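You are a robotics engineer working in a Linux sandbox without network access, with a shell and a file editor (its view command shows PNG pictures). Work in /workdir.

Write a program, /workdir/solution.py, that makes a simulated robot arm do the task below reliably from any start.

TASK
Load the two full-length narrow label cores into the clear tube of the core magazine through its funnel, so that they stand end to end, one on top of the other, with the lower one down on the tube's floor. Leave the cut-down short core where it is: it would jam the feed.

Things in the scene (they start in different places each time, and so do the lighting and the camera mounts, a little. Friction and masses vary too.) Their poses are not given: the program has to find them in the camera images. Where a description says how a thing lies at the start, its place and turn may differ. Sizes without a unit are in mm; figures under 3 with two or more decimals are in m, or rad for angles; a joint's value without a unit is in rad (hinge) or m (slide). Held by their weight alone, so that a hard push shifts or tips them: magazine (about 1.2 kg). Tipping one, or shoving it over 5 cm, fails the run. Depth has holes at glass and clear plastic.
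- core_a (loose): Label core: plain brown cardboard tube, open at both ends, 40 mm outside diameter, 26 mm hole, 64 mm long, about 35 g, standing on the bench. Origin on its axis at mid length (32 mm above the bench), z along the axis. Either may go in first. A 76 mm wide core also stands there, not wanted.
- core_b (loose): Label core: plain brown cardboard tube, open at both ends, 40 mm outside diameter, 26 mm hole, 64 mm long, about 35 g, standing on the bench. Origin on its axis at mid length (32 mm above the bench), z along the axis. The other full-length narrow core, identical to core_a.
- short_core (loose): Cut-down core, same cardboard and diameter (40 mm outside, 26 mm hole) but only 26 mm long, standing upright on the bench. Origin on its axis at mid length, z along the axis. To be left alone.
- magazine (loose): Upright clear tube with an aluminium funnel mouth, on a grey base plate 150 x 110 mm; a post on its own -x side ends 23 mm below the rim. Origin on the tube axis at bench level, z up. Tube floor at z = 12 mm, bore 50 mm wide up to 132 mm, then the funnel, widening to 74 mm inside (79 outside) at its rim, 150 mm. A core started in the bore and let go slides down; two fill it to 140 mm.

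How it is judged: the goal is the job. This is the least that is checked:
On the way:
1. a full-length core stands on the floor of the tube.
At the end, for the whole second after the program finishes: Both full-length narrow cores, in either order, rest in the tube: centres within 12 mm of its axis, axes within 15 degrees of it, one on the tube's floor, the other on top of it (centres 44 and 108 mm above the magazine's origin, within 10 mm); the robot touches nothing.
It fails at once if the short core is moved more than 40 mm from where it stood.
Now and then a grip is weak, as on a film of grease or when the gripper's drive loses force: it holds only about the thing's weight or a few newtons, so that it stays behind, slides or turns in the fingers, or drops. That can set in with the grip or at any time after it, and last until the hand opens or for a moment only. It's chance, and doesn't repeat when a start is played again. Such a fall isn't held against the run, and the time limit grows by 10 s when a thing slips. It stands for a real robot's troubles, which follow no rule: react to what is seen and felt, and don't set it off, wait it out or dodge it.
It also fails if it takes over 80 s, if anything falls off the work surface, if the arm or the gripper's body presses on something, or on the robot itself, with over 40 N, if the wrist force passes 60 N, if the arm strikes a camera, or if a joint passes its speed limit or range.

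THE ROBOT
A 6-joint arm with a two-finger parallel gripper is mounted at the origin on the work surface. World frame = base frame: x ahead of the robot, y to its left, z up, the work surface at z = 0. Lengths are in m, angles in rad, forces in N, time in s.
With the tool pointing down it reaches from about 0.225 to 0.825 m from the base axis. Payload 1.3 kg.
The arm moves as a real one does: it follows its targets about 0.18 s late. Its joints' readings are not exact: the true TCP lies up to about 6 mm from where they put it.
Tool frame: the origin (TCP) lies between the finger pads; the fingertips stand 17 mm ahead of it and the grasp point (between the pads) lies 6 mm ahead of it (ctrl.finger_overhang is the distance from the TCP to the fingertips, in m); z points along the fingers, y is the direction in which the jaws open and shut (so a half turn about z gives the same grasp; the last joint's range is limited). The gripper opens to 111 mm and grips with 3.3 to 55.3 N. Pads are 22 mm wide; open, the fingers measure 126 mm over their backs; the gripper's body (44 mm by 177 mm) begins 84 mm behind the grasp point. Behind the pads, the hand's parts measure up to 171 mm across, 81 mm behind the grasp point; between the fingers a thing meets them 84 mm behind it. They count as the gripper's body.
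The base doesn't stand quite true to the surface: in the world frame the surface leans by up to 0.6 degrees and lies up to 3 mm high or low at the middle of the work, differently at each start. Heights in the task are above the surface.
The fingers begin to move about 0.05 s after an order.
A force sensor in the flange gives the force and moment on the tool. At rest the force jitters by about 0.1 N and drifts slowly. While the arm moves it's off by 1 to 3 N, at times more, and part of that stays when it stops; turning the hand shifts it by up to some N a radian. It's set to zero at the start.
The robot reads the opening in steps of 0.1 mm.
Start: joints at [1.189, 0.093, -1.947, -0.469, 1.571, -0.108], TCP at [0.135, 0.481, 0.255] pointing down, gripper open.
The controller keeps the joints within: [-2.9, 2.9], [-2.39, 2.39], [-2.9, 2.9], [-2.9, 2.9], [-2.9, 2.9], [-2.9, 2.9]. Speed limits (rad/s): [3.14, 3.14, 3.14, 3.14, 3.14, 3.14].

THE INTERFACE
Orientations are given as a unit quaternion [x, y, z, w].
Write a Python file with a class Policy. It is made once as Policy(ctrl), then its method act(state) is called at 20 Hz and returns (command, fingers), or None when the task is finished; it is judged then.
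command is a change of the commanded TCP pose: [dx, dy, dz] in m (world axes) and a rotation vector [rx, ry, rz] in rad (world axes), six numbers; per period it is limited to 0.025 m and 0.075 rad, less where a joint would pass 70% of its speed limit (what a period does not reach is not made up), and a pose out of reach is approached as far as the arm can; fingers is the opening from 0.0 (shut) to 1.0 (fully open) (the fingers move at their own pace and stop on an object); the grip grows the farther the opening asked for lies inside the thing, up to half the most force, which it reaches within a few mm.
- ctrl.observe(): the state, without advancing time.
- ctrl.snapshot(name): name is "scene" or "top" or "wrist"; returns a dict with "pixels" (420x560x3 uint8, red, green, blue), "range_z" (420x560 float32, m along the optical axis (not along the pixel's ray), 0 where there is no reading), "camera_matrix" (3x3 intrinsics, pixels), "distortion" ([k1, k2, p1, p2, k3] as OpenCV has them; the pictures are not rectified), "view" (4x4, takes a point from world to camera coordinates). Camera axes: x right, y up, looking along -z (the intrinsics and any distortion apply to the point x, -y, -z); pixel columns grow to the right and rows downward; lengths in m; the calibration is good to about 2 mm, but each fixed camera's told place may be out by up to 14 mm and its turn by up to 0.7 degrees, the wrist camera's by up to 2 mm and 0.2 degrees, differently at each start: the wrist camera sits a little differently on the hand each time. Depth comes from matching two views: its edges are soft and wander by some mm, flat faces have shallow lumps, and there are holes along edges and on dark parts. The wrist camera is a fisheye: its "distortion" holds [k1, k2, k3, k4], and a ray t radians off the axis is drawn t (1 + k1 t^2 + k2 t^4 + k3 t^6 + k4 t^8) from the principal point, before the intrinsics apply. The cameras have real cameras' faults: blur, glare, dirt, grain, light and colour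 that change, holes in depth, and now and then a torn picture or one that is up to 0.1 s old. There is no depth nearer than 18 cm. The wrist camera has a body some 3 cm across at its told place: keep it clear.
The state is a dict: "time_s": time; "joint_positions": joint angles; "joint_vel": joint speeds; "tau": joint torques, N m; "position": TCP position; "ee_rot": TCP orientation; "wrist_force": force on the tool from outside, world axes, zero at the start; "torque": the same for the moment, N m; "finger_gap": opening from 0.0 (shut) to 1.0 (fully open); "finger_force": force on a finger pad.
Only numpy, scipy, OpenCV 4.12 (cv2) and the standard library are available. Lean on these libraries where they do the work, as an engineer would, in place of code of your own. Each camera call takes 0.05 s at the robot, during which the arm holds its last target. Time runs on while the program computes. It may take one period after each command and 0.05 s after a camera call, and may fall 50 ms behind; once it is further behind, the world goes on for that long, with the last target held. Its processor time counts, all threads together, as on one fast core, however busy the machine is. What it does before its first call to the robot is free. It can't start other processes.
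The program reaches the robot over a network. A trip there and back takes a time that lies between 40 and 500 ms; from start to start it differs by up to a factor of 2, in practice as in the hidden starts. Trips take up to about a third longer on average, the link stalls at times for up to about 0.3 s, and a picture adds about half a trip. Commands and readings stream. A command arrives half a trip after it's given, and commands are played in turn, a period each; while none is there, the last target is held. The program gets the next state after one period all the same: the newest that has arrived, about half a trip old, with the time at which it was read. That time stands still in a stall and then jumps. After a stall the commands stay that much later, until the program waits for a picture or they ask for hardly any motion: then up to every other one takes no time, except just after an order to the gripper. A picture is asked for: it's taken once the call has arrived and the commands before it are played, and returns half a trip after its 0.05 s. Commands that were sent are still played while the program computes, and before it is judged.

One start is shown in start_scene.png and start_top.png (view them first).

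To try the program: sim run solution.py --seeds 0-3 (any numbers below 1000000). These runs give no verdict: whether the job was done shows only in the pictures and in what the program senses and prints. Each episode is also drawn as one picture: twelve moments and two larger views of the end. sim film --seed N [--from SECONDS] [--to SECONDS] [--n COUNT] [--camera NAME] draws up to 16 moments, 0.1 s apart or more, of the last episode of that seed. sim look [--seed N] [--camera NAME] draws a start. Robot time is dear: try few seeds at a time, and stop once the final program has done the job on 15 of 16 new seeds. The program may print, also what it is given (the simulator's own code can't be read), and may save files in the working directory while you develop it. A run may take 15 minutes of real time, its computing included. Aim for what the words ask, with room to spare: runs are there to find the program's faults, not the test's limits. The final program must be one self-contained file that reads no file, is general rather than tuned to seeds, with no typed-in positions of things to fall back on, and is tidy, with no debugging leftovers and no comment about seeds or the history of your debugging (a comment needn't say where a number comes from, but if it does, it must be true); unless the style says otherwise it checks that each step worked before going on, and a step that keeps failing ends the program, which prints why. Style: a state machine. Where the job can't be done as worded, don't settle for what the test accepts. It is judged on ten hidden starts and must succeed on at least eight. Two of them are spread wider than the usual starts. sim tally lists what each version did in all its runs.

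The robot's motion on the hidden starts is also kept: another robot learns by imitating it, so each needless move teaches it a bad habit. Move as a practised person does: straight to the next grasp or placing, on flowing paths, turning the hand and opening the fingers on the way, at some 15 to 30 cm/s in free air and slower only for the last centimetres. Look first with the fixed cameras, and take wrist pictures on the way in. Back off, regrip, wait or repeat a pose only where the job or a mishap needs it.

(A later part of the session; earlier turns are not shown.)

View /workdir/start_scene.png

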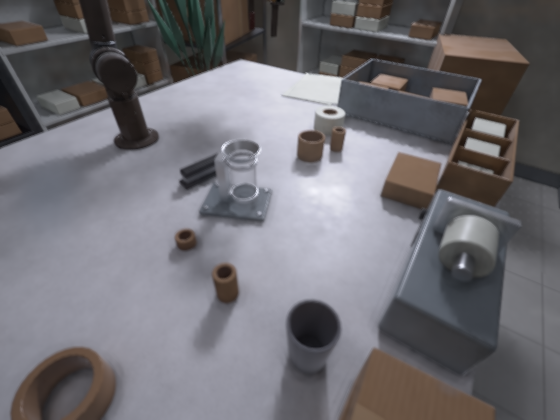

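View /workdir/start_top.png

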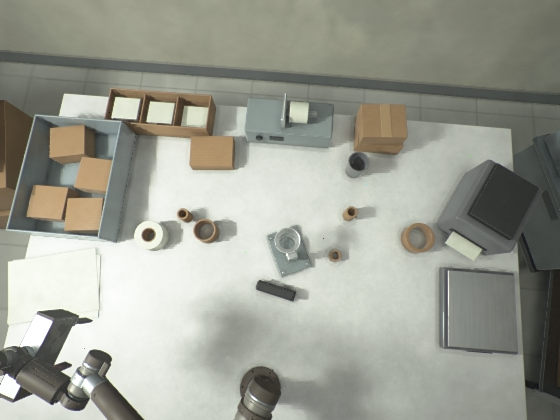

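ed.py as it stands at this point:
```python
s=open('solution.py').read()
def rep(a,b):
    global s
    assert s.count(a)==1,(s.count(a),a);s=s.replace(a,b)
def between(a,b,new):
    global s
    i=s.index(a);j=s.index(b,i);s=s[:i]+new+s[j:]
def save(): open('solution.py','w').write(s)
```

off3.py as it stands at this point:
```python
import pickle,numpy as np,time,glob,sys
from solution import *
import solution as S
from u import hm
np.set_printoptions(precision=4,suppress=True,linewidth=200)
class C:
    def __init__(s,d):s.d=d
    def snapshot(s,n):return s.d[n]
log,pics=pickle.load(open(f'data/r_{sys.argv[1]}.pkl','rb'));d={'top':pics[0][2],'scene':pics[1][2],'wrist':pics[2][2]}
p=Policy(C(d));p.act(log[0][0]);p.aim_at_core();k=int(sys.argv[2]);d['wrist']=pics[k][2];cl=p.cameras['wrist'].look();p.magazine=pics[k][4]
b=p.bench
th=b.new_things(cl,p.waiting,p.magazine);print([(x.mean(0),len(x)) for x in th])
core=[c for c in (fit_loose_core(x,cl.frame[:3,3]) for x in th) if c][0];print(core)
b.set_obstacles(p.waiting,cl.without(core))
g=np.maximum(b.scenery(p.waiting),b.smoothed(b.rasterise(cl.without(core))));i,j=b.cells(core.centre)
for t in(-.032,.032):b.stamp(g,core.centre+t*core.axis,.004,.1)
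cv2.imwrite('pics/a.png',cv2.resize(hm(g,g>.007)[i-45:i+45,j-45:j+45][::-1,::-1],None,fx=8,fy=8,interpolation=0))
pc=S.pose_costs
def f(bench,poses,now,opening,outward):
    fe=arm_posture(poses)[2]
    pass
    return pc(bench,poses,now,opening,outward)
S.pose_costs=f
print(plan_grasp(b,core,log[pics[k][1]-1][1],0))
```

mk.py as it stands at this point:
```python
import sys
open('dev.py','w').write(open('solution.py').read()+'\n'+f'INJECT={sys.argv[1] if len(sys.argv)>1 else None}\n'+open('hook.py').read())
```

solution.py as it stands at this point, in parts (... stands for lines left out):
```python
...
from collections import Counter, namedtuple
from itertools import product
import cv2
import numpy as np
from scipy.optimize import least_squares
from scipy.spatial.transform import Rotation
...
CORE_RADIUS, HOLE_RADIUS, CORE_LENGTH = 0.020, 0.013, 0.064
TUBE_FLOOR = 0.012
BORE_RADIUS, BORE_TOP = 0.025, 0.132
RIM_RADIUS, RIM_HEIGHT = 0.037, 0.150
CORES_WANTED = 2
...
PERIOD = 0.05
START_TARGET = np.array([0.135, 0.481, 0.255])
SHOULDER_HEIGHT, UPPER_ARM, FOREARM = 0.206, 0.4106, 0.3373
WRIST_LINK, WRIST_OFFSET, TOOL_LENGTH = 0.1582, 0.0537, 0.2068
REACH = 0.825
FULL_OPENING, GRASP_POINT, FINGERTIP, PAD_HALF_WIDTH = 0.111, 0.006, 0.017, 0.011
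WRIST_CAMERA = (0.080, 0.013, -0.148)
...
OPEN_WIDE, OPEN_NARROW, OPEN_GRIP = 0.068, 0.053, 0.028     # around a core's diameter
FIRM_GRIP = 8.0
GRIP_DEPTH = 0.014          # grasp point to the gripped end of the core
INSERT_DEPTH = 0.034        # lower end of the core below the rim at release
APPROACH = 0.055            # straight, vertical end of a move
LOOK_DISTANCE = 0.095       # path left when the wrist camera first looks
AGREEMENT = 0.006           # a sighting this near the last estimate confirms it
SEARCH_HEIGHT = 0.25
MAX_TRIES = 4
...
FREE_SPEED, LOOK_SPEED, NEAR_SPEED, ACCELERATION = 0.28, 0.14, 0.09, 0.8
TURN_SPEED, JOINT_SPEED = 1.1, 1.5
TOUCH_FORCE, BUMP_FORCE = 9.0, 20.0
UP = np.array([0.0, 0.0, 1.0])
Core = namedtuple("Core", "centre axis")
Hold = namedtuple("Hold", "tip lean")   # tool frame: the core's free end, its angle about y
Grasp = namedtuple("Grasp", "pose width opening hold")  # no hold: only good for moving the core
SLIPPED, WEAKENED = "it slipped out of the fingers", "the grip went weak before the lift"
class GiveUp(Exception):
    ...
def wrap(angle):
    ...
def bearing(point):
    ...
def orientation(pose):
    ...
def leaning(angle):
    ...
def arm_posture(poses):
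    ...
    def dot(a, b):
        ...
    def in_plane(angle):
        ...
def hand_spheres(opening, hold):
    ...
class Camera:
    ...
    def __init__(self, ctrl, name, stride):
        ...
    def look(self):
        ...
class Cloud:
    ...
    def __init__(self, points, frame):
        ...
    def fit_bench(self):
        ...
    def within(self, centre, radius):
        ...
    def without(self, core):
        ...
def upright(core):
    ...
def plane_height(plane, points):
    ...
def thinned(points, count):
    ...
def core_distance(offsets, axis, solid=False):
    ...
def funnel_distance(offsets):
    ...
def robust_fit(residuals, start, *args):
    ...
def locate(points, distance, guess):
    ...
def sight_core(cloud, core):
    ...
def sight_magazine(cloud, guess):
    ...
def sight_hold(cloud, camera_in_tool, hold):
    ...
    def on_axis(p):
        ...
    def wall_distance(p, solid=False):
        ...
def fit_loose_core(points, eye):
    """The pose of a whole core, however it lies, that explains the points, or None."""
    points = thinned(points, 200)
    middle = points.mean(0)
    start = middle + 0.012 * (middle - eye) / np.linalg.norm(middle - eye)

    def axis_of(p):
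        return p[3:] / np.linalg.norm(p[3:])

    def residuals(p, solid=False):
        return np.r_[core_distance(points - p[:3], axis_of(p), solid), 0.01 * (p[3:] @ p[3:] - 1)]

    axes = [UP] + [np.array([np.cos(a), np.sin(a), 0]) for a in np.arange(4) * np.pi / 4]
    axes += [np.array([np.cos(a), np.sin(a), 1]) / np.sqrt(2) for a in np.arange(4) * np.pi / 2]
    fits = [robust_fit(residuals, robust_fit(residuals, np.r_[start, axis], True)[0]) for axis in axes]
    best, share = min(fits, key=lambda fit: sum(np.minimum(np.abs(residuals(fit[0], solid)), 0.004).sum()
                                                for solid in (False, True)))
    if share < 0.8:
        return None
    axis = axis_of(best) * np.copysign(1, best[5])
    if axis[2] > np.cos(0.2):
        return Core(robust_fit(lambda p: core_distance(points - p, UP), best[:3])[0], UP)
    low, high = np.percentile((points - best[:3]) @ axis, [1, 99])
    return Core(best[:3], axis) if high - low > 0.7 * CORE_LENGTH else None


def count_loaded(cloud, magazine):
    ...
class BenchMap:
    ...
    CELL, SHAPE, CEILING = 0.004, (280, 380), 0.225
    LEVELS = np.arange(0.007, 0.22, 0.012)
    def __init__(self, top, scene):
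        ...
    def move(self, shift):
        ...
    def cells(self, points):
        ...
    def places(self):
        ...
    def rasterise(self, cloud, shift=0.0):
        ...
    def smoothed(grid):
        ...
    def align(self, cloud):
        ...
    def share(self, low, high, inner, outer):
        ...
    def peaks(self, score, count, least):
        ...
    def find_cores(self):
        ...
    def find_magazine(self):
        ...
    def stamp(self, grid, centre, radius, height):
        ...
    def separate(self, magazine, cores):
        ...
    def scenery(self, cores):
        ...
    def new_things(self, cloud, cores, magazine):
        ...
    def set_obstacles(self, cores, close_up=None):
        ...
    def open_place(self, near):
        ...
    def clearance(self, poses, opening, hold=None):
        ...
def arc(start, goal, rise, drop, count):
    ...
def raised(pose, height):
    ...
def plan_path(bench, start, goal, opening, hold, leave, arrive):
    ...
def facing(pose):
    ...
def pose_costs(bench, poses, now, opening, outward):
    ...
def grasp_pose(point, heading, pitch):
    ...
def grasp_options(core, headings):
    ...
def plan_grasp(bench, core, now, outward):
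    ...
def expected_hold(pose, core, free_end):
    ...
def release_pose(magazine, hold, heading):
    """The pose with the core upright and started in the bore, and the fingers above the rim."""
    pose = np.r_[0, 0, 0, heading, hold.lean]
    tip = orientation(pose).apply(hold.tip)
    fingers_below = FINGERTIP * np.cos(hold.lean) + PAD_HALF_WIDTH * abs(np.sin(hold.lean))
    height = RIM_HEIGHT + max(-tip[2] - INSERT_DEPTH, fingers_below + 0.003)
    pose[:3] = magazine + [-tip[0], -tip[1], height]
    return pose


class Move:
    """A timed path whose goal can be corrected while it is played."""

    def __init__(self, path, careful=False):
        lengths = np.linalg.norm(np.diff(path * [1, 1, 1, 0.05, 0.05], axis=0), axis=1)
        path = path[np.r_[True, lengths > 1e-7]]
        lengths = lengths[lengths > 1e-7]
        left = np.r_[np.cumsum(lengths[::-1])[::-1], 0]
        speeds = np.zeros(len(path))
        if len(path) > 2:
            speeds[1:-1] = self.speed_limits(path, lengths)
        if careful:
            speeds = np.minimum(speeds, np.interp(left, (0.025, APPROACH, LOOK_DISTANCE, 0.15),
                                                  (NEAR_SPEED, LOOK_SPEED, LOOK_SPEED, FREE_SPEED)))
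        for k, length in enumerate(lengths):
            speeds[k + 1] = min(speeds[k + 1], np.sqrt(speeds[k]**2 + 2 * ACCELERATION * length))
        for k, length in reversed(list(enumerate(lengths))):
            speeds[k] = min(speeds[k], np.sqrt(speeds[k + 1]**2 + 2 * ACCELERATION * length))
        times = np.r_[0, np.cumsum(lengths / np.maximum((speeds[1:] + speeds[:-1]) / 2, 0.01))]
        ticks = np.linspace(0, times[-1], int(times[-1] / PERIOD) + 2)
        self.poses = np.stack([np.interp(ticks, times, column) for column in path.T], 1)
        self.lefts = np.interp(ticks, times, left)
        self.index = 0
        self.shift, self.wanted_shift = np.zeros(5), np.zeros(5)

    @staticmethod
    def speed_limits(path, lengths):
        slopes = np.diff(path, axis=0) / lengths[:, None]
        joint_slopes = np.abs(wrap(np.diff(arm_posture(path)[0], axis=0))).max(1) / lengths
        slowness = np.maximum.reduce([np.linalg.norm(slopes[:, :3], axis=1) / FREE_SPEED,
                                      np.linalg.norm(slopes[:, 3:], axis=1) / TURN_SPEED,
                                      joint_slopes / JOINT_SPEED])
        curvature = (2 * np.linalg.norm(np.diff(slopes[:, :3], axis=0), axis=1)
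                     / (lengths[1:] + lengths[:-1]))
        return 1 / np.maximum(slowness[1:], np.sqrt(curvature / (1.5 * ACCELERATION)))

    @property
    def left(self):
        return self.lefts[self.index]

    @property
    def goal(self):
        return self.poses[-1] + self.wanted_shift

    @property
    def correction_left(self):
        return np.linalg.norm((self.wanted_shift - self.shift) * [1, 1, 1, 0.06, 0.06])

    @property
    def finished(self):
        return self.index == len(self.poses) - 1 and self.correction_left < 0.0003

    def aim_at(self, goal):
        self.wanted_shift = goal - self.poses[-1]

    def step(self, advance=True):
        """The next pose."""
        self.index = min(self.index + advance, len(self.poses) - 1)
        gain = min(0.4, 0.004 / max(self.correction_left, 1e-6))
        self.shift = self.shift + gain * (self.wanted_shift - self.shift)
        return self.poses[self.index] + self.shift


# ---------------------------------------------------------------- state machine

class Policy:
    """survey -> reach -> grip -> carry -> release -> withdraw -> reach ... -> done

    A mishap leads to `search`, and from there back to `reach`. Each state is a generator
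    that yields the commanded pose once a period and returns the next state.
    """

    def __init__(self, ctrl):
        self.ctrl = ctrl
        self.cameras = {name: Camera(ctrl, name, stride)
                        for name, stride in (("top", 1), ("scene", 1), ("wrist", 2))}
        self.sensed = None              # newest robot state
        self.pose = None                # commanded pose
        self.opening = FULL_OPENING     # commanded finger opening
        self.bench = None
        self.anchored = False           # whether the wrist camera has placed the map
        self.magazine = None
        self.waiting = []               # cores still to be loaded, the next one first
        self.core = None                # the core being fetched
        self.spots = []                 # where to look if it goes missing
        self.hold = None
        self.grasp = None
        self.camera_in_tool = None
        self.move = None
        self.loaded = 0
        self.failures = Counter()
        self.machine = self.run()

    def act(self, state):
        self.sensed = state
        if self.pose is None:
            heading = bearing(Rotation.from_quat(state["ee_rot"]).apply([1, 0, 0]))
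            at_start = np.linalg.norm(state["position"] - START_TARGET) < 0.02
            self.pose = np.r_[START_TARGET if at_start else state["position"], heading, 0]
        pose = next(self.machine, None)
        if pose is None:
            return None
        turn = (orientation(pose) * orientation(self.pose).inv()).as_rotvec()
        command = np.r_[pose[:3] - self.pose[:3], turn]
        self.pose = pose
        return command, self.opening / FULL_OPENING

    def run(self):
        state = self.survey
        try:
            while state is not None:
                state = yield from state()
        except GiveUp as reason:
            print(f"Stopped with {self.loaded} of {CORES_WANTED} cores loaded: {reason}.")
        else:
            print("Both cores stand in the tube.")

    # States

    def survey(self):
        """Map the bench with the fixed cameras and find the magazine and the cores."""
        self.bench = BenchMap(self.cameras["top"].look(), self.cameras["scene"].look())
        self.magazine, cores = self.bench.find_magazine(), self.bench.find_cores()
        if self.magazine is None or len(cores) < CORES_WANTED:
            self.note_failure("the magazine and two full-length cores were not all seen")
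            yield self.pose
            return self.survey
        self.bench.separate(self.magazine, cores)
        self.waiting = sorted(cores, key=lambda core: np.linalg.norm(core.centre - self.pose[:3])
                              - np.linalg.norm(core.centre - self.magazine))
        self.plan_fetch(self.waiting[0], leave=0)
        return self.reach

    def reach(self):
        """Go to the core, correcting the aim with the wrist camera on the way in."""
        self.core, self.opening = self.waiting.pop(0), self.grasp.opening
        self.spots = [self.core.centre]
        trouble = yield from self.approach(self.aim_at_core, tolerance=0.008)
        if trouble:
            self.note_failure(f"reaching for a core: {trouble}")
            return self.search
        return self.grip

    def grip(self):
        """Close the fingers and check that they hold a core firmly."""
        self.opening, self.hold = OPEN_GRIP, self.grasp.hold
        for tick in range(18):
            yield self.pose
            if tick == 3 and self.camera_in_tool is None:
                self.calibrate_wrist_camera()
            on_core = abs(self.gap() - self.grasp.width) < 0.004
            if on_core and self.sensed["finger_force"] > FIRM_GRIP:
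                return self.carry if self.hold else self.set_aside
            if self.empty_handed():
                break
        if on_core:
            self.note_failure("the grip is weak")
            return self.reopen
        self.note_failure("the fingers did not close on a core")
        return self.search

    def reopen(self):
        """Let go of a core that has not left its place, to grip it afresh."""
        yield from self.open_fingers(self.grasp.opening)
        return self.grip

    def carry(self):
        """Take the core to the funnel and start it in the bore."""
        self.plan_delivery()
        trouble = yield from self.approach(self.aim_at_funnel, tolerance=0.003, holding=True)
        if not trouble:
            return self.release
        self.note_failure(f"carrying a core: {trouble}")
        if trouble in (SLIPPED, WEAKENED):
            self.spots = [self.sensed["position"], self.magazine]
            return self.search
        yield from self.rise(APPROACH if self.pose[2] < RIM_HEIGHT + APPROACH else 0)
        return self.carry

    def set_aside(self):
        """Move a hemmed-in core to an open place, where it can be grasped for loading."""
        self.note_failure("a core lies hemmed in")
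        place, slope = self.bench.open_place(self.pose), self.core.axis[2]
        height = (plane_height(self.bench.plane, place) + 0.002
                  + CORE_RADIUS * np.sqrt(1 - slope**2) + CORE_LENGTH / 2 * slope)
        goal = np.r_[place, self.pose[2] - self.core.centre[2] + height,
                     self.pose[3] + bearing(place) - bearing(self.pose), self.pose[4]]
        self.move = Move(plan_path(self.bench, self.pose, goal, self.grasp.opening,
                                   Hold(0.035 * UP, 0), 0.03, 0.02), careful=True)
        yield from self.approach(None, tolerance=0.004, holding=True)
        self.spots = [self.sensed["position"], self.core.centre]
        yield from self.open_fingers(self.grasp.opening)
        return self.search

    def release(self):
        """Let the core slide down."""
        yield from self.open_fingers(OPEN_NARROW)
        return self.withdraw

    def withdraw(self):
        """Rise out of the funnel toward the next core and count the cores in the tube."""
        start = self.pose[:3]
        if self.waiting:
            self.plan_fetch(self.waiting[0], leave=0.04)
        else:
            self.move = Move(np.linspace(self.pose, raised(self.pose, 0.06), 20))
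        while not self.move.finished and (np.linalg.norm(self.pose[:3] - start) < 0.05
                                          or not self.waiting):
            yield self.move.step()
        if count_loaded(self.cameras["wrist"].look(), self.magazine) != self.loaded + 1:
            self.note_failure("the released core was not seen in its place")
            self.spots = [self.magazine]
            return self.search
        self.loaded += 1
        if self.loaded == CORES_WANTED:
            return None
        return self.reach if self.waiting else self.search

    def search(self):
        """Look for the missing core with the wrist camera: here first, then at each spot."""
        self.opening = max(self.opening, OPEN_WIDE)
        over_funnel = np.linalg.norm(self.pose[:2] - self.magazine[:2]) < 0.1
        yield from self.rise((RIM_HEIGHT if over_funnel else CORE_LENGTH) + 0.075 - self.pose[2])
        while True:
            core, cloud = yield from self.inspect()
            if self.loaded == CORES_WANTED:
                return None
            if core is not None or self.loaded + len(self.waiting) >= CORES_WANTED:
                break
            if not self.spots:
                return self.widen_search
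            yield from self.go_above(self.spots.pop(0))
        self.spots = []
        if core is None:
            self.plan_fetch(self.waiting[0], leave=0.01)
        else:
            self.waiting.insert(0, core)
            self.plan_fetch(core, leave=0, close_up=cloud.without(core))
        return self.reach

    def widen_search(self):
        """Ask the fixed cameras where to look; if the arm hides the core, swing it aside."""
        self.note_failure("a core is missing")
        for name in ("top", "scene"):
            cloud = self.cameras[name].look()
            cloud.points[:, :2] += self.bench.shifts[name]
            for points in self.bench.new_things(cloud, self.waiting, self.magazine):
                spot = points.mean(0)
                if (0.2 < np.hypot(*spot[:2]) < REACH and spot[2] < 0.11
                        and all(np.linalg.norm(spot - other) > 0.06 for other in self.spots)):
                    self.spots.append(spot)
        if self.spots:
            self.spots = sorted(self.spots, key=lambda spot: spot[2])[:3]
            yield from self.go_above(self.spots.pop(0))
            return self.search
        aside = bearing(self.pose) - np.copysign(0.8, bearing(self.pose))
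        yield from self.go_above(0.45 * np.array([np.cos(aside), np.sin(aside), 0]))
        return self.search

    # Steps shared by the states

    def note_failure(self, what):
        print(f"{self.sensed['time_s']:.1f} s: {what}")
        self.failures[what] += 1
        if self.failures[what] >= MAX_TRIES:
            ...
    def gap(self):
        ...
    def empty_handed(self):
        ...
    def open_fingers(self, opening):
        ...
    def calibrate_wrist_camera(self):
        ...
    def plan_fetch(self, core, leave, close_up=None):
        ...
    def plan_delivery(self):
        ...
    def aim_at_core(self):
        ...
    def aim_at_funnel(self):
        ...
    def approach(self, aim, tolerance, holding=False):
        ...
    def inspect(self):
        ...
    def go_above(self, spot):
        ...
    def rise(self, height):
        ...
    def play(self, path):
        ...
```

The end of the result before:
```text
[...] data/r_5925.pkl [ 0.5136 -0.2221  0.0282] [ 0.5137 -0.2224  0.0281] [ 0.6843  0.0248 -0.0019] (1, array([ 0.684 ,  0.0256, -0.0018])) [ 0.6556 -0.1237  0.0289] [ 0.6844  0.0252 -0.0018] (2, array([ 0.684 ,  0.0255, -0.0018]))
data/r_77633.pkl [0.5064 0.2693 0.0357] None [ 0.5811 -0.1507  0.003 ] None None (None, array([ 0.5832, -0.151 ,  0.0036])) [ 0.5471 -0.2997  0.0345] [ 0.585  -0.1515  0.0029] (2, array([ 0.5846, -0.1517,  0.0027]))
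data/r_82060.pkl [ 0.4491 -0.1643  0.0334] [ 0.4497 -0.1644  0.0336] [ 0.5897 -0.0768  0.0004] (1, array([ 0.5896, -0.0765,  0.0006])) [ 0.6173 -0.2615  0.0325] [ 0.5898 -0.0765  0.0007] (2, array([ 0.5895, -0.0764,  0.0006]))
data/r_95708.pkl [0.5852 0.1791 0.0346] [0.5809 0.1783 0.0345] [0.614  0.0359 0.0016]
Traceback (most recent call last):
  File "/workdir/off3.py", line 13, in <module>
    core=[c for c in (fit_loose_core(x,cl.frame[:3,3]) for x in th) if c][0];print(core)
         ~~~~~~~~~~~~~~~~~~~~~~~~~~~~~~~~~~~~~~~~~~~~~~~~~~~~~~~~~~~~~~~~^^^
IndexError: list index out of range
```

```bash
cd /workdir; python3 - <<'E'
from ed import *
between("    axes = [UP] + [","    best, share = min(",'''    axes = [np.array([np.cos(a), np.sin(a), 0]) for a in np.arange(4) * np.pi / 4]
    axes += [np.array([np.cos(a), np.sin(a), 1]) / np.sqrt(2) for a in np.arange(4) * np.pi / 2]
    starts = [robust_fit(residuals, np.r_[start, axis], True)[0] for axis in axes]
    top = points[points[:, 2] > np.percentile(points[:, 2], 90) - 0.004].mean(0)
    starts.append(np.r_[top - CORE_LENGTH / 2 * UP, UP])
    fits = [robust_fit(residuals, start) for start in starts]
''')
rep("    start = middle + 0.012","    centre = middle + 0.012")
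rep("np.r_[start, axis], True","np.r_[centre, axis], True")
between("    def widen_search","    # Steps shared",'''    def widen_search(self):
        """Ask the fixed cameras where to look; the second time, with the arm swung aside."""
        if self.note_failure("a core is missing") > 1:
            aside = bearing(self.pose) - np.copysign(0.8, bearing(self.pose))
            yield from self.go_above(0.45 * np.array([np.cos(aside), np.sin(aside), 0]))
        for name in ("top", "scene"):
            cloud = self.cameras[name].look()
            cloud.points[:, :2] += self.bench.shifts[name]
            for points in self.bench.new_things(cloud, self.waiting, self.magazine):
                spot = points.mean(0)
                if (0.2 < np.hypot(*spot[:2]) < REACH and spot[2] < 0.11
                        and all(np.linalg.norm(spot - other) > 0.06 for other in self.spots)):
                    self.spots.append(spot)
        self.spots = sorted(self.spots, key=lambda spot: spot[2])[:2] + [self.magazine]
        yield from self.go_above(self.spots.pop(0))
        return self.search

''')
rep('''times)")
''','''times)")
        return self.failures[what]
''')
save()
E
python3 off3.py 95708 7; python3 mk.py "('d',0.14,0)"; sim run dev.py --seeds 7-10 | grep -v -e sight_magazine -e count_loaded.None
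```

```text
[(array([0.5803, 0.1784, 0.0611]), 252)]
Core(centre=array([0.5808, 0.1781, 0.0344]), axis=array([0., 0., 1.]))
Grasp(pose=array([ 0.5808,  0.1781,  0.0584, -0.3   ,  0.    ]), width=0.04, opening=0.068, hold=Hold(tip=array([ 0.   , -0.   ,  0.056]), lean=np.float64(0.0)))
seed 7: ran (25.03 s, 0.68 s of it while the program computed)
  peaks (forces smoothed over 0.04 s; joint_speed as a share of its limit): {'wrist_N': 2.41, 'joint_speed': 0.48}
  printed:
    0.00 survey [0.135 0.481 0.255 1.295 0.   ] 111.0 0.0
    0.00 reach [0.135 0.481 0.255 1.295 0.   ] 111.0 0.0
        sight_core [0.5853 0.1792 0.0346]
    3.90 grip [0.5853 0.1792 0.0586 0.9524 0.    ] 68.0 0.0
    4.33 carry [0.5853 0.1792 0.0586 0.9524 0.    ] 38.7 27.6
    INJECT [0.5832 0.1716 0.1135]
    5.5 s: carrying a core: it slipped out of the fingers
    5.48 search [0.609  0.0576 0.2548 0.4499 0.    ] 31.6 0.0
        count_loaded 0
        fit_loose_core Core(centre=array([0.526 , 0.133 , 0.0217]), axis=array([0.9784, 0.2066, 0.002 ]))
        count_loaded 0
        fit_loose_core Core(centre=array([0.5267, 0.1303, 0.0216]), axis=array([0.9808, 0.1951, 0.0038]))
    6.25 reach [0.609  0.0576 0.2548 0.4499 0.    ] 68.0 0.0
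        sight_core [0.5268 0.1316 0.0217]
    9.05 grip [ 0.5062  0.1275  0.0358  0.1963 -0.5249] 68.0 0.0
    9.44 carry [ 0.5062  0.1275  0.0358  0.1963 -0.5249] 39.0 27.6
        sight_hold Hold(tip=array([ 0.0389, -0.    ,  0.0387]), lean=np.float64(1.0497639369652383))
    13.32 release [0.6244 0.0461 0.172  0.7593 1.0498] 38.9 27.6
    13.52 withdraw [0.6244 0.0461 0.172  0.7593 1.0498] 43.3 0.0
    14.0 s: the released core was not seen in its place
    13.97 search [0.6194 0.042  0.2227 0.7501 1.0255] 52.9 0.0
        fit_loose_core None
        fit_loose_core None
        count_loaded 1
    16.82 reach [0.5742 0.0339 0.25   0.059  0.    ] 68.0 0.0
        sight_core [ 0.4064 -0.1276  0.0316]
    19.59 grip [ 0.4064 -0.1276  0.0556  0.059   0.    ] 68.0 0.0
    19.99 carry [ 0.4064 -0.1276  0.0556  0.059   0.    ] 39.4 27.7
        sight_hold Hold(tip=array([-0.    , -0.    ,  0.0563]), lean=np.float64(-7.703719777548943e-34))
    22.77 release [ 0.614   0.036   0.1737  0.059  -0.    ] 39.4 27.6
    22.97 withdraw [ 0.614   0.036   0.1737  0.059  -0.    ] 43.8 0.0
        count_loaded 2
    Both cores stand in the tube.
    tag 95708
seed 8: ran (26.2 s, 0.43 s of it while the program computed)
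  peaks (forces smoothed over 0.04 s; joint_speed as a share of its limit): {'wrist_N': 2.33, 'joint_speed': 0.44}
  printed:
    0.00 survey [0.135  0.481  0.255  1.2983 0.    ] 111.0 0.0
    0.00 reach [0.135  0.481  0.255  1.2983 0.    ] 111.0 0.0
        sight_core [0.4918 0.3385 0.0313]
        sight_core [0.4919 0.3385 0.0311]
    3.75 grip [0.4919 0.3385 0.0551 0.836  0.    ] 68.0 0.0
    4.17 carry [0.4919 0.3385 0.0551 0.836  0.    ] 39.3 27.7
    INJECT [0.5904 0.1526 0.2305]
        sight_hold Hold(tip=array([-0.   , -0.   ,  0.056]), lean=np.float64(-6.162975822039155e-33))
    6.4 s: carrying a core: it slipped out of the fingers
    6.40 search [ 0.6598  0.0323  0.2248  0.3465 -0.    ] 31.6 0.0
        count_loaded 0
        fit_loose_core Core(centre=array([0.6302, 0.1369, 0.018 ]), axis=array([-0.0251, -0.9997,  0.003 ]))
        count_loaded 0
        fit_loose_core Core(centre=array([0.6298, 0.1366, 0.0182]), axis=array([-0.0382, -0.9993,  0.0011]))
    7.18 reach [ 0.6598  0.0323  0.2248  0.3465 -0.    ] 68.0 0.0
        sight_core [0.6303 0.1338 0.0185]
    10.63 grip [ 0.6311  0.1548  0.0327 -1.609  -0.524 ] 68.0 0.0
    11.02 carry [ 0.6311  0.1548  0.0327 -1.609  -0.524 ] 39.0 27.7
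        sight_hold Hold(tip=array([ 0.0388, -0.    ,  0.0388]), lean=np.float64(1.0479623324322183))
    14.47 release [ 0.6597  0.0166  0.1694 -1.609   1.048 ] 38.7 27.6
    14.68 withdraw [ 0.6597  0.0166  0.1694 -1.609   1.048 ] 43.1 0.0
    15.1 s: the released core was not seen in its place
    15.13 search [ 0.6582  0.023   0.2217 -1.5637  1.0129] 52.9 0.0
        count_loaded 1
    18.39 reach [0.6203 0.0289 0.25   0.0465 0.    ] 68.0 0.0
        sight_core [0.6193 0.213  0.0309]
    20.95 grip [0.6193 0.213  0.0549 0.0465 0.    ] 68.0 0.0
    21.35 carry [0.6193 0.213  0.0549 0.0465 0.    ] 38.6 27.7
        sight_hold Hold(tip=array([-0.    , -0.    ,  0.0603]), lean=np.float64(-3.851859888774472e-34))
    23.93 release [ 0.6604  0.0322  0.1754  0.0465 -0.    ] 38.6 27.6
    24.13 withdraw [ 0.6604  0.0322  0.1754  0.0465 -0.    ] 44.0 0.0
        count_loaded 2
    Both cores stand in the tube.
    tag 12039
seed 9: ran (28.46 s, 0.54 s of it while the program computed)
  peaks (forces smoothed over 0.04 s; joint_speed as a share of its limit): {'wrist_N': 3.01, 'joint_speed': 0.47}
  printed:
    0.00 survey [0.135  0.481  0.255  1.3011 0.    ] 111.0 0.0
    0.00 reach [0.135  0.481  0.255  1.3011 0.    ] 111.0 0.0
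        sight_core [0.5179 0.359  0.0302]
        sight_core [0.518  0.3591 0.0302]
    3.65 grip [0.518  0.3591 0.0542 1.2741 0.    ] 68.0 0.0
    4.09 carry [0.518  0.3591 0.0542 1.2741 0.    ] 39.4 27.6
    INJECT [0.6319 0.1079 0.2391]
        sight_hold Hold(tip=array([ 0.   , -0.   ,  0.056]), lean=np.float64(0.0))
    6.4 s: carrying a core: it slipped out of the fingers
    6.38 search [ 0.689  -0.0074  0.2423  0.2971  0.    ] 30.2 0.0
        count_loaded 0
        fit_loose_core Core(centre=array([0.6804, 0.0928, 0.0183]), axis=array([0.3334, 0.9428, 0.0004]))
        count_loaded 0
        fit_loose_core Core(centre=array([0.686 , 0.0902, 0.0181]), axis=array([-0.3354, -0.9421,  0.0005]))
        count_loaded 0
        fit_loose_core Core(centre=array([0.6824, 0.0906, 0.0178]), axis=array([-0.3238, -0.9461,  0.001 ]))
    7.67 reach [ 0.689  -0.0074  0.2423  0.2971  0.    ] 68.0 0.0
        sight_core [0.6802 0.0896 0.0181]
    11.28 grip [ 0.6874  0.1106  0.0244 -1.9005 -0.7859] 68.0 0.0
    11.68 carry [ 0.6874  0.1106  0.0244 -1.9005 -0.7859] 39.4 27.7
        sight_hold Hold(tip=array([0.034 , 0.    , 0.0428]), lean=np.float64(0.7858809212771154))
    14.91 release [ 0.6893 -0.0219  0.1708 -1.9005  0.7859] 39.4 27.6
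    15.11 withdraw [ 0.6893 -0.0219  0.1708 -1.9005  0.7859] 43.8 0.0
    15.6 s: the released core was not seen in its place
    15.61 search [ 0.6827 -0.0336  0.2229 -1.8507  0.761 ] 52.9 0.0
        count_loaded 1
    18.89 reach [ 0.6514 -0.015   0.25   -0.0231  0.    ] 68.0 0.0
        sight_core [ 0.4834 -0.3911  0.0333]
    22.33 grip [ 0.4834 -0.3911  0.0573 -0.1223  0.    ] 68.0 0.0
    22.73 carry [ 0.4834 -0.3911  0.0573 -0.1223  0.    ] 39.0 27.7
        sight_hold Hold(tip=array([ 0.    , -0.    ,  0.0605]), lean=np.float64(1.5407439555097887e-33))
    26.11 release [ 0.6947 -0.0158  0.175  -0.1223  0.    ] 39.0 27.6
    26.36 withdraw [ 0.6947 -0.0158  0.175  -0.1223  0.    ] 46.6 0.0
        count_loaded 2
    Both cores stand in the tube.
    tag 19200
seed 10: ran (36.93 s, 1.01 s of it while the program computed)
  peaks (forces smoothed over 0.04 s; joint_speed as a share of its limit): {'wrist_N': 2.85, 'joint_speed': 0.48}
  printed:
    0.00 survey [0.135  0.481  0.255  1.3011 0.    ] 111.0 0.0
    0.00 reach [0.135  0.481  0.255  1.3011 0.    ] 111.0 0.0
        sight_core [0.5689 0.2762 0.0324]
        sight_core [0.569  0.2765 0.0325]
    3.96 grip [0.569  0.2765 0.0565 0.8351 0.    ] 68.0 0.0
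    4.40 carry [0.569  0.2765 0.0565 0.8351 0.    ] 38.6 27.6
    4.6 s: carrying a core: the grip went weak before the lift
    4.60 search [0.569  0.2765 0.0721 0.8351 0.    ] 38.9 2.8
        fit_loose_core Core(centre=array([0.5665, 0.2772, 0.0326]), axis=array([0., 0., 1.]))
    5.45 reach [0.569  0.2765 0.139  0.8351 0.    ] 68.0 0.0
        sight_core [0.5665 0.2773 0.0325]
    7.09 grip [0.5665 0.2773 0.0565 0.7262 0.    ] 68.0 0.0
    7.49 carry [0.5665 0.2773 0.0565 0.7262 0.    ] 39.0 27.8
    INJECT [0.6506 0.0715 0.2363]
        sight_hold Hold(tip=array([ 0.   , -0.   ,  0.056]), lean=np.float64(0.0))
        sight_hold Hold(tip=array([ 0.   , -0.   ,  0.056]), lean=np.float64(0.0))
    9.9 s: carrying a core: it slipped out of the fingers
    9.93 search [ 0.7058 -0.0458  0.2243  0.2262  0.    ] 28.3 0.0
        count_loaded 0
        fit_loose_core Core(centre=array([0.7287, 0.062 , 0.0177]), axis=array([-0.8069, -0.5907,  0.0022]))
        count_loaded 0
        fit_loose_core Core(centre=array([0.7294, 0.0625, 0.0177]), axis=array([-0.8036, -0.5951,  0.0001]))
    10.72 reach [ 0.7058 -0.0458  0.2243  0.2262  0.    ] 68.0 0.0
        sight_core [0.7273 0.061  0.0178]
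    13.43 grip [0.7273 0.061  0.0258 0.6374 0.    ] 68.0 0.0
    13.82 set_aside [0.7273 0.061  0.0258 0.6374 0.    ] 39.8 28.0
    13.8 s: a core lies hemmed in
    16.38 search [0.6009 0.0962 0.0298 0.7125 0.    ] 45.9 0.0
        fit_loose_core Core(centre=array([0.5996, 0.097 , 0.019 ]), axis=array([-0.7599, -0.65  ,  0.0065]))
        fit_loose_core Core(centre=array([0.5999, 0.0974, 0.019 ]), axis=array([-0.7632, -0.6461,  0.0102]))
    17.93 reach [0.6009 0.0962 0.139  0.7125 0.    ] 68.0 0.0
        sight_core [0.5999 0.0976 0.019 ]
    19.97 grip [ 0.5839  0.084   0.0264  0.7025 -0.5202] 68.0 0.0
    20.36 carry [ 0.5839  0.084   0.0264  0.7025 -0.5202] 39.7 27.6
        sight_hold Hold(tip=array([ 0.0421, -0.    ,  0.033 ]), lean=np.float64(1.0403982792215756))
    23.62 release [ 0.7092 -0.0403  0.1697  1.0361  1.0404] 39.6 27.6
    23.82 withdraw [ 0.7092 -0.0403  0.1697  1.0361  1.0404] 44.0 0.0
    24.3 s: the released core was not seen in its place
    24.32 search [ 0.6974 -0.0479  0.222   1.0092  1.0055] 52.9 0.0
        fit_loose_core None
        fit_loose_core None
        fit_loose_core None
        count_loaded 1
    27.47 reach [ 0.6657 -0.0438  0.25   -0.0657  0.    ] 68.0 0.0
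        sight_core [ 0.3675 -0.2641  0.032 ]
        sight_core [ 0.3677 -0.2644  0.032 ]
    30.83 grip [ 0.3677 -0.2644  0.056  -0.0657  0.    ] 68.0 0.0
    31.23 carry [ 0.3677 -0.2644  0.056  -0.0657  0.    ] 39.4 27.7
        sight_hold Hold(tip=array([-0.0002, -0.0017,  0.0599]), lean=np.float64(0.0))
    34.65 release [ 0.7071 -0.0469  0.1743 -0.0657  0.    ] 39.4 27.6
    34.85 withdraw [ 0.7071 -0.0469  0.1743 -0.0657  0.    ] 43.8 0.0
        count_loaded 2
    Both cores stand in the tube.
    tag 72452
seed 7 drawn, picture: /workdir/pics/film_21_7.png
seed 8 drawn, picture: /workdir/pics/film_21_8.png
seed 9 drawn, picture: /workdir/pics/film_21_9.png
seed 10 drawn, picture: /workdir/pics/film_21_10.png
4 run
```

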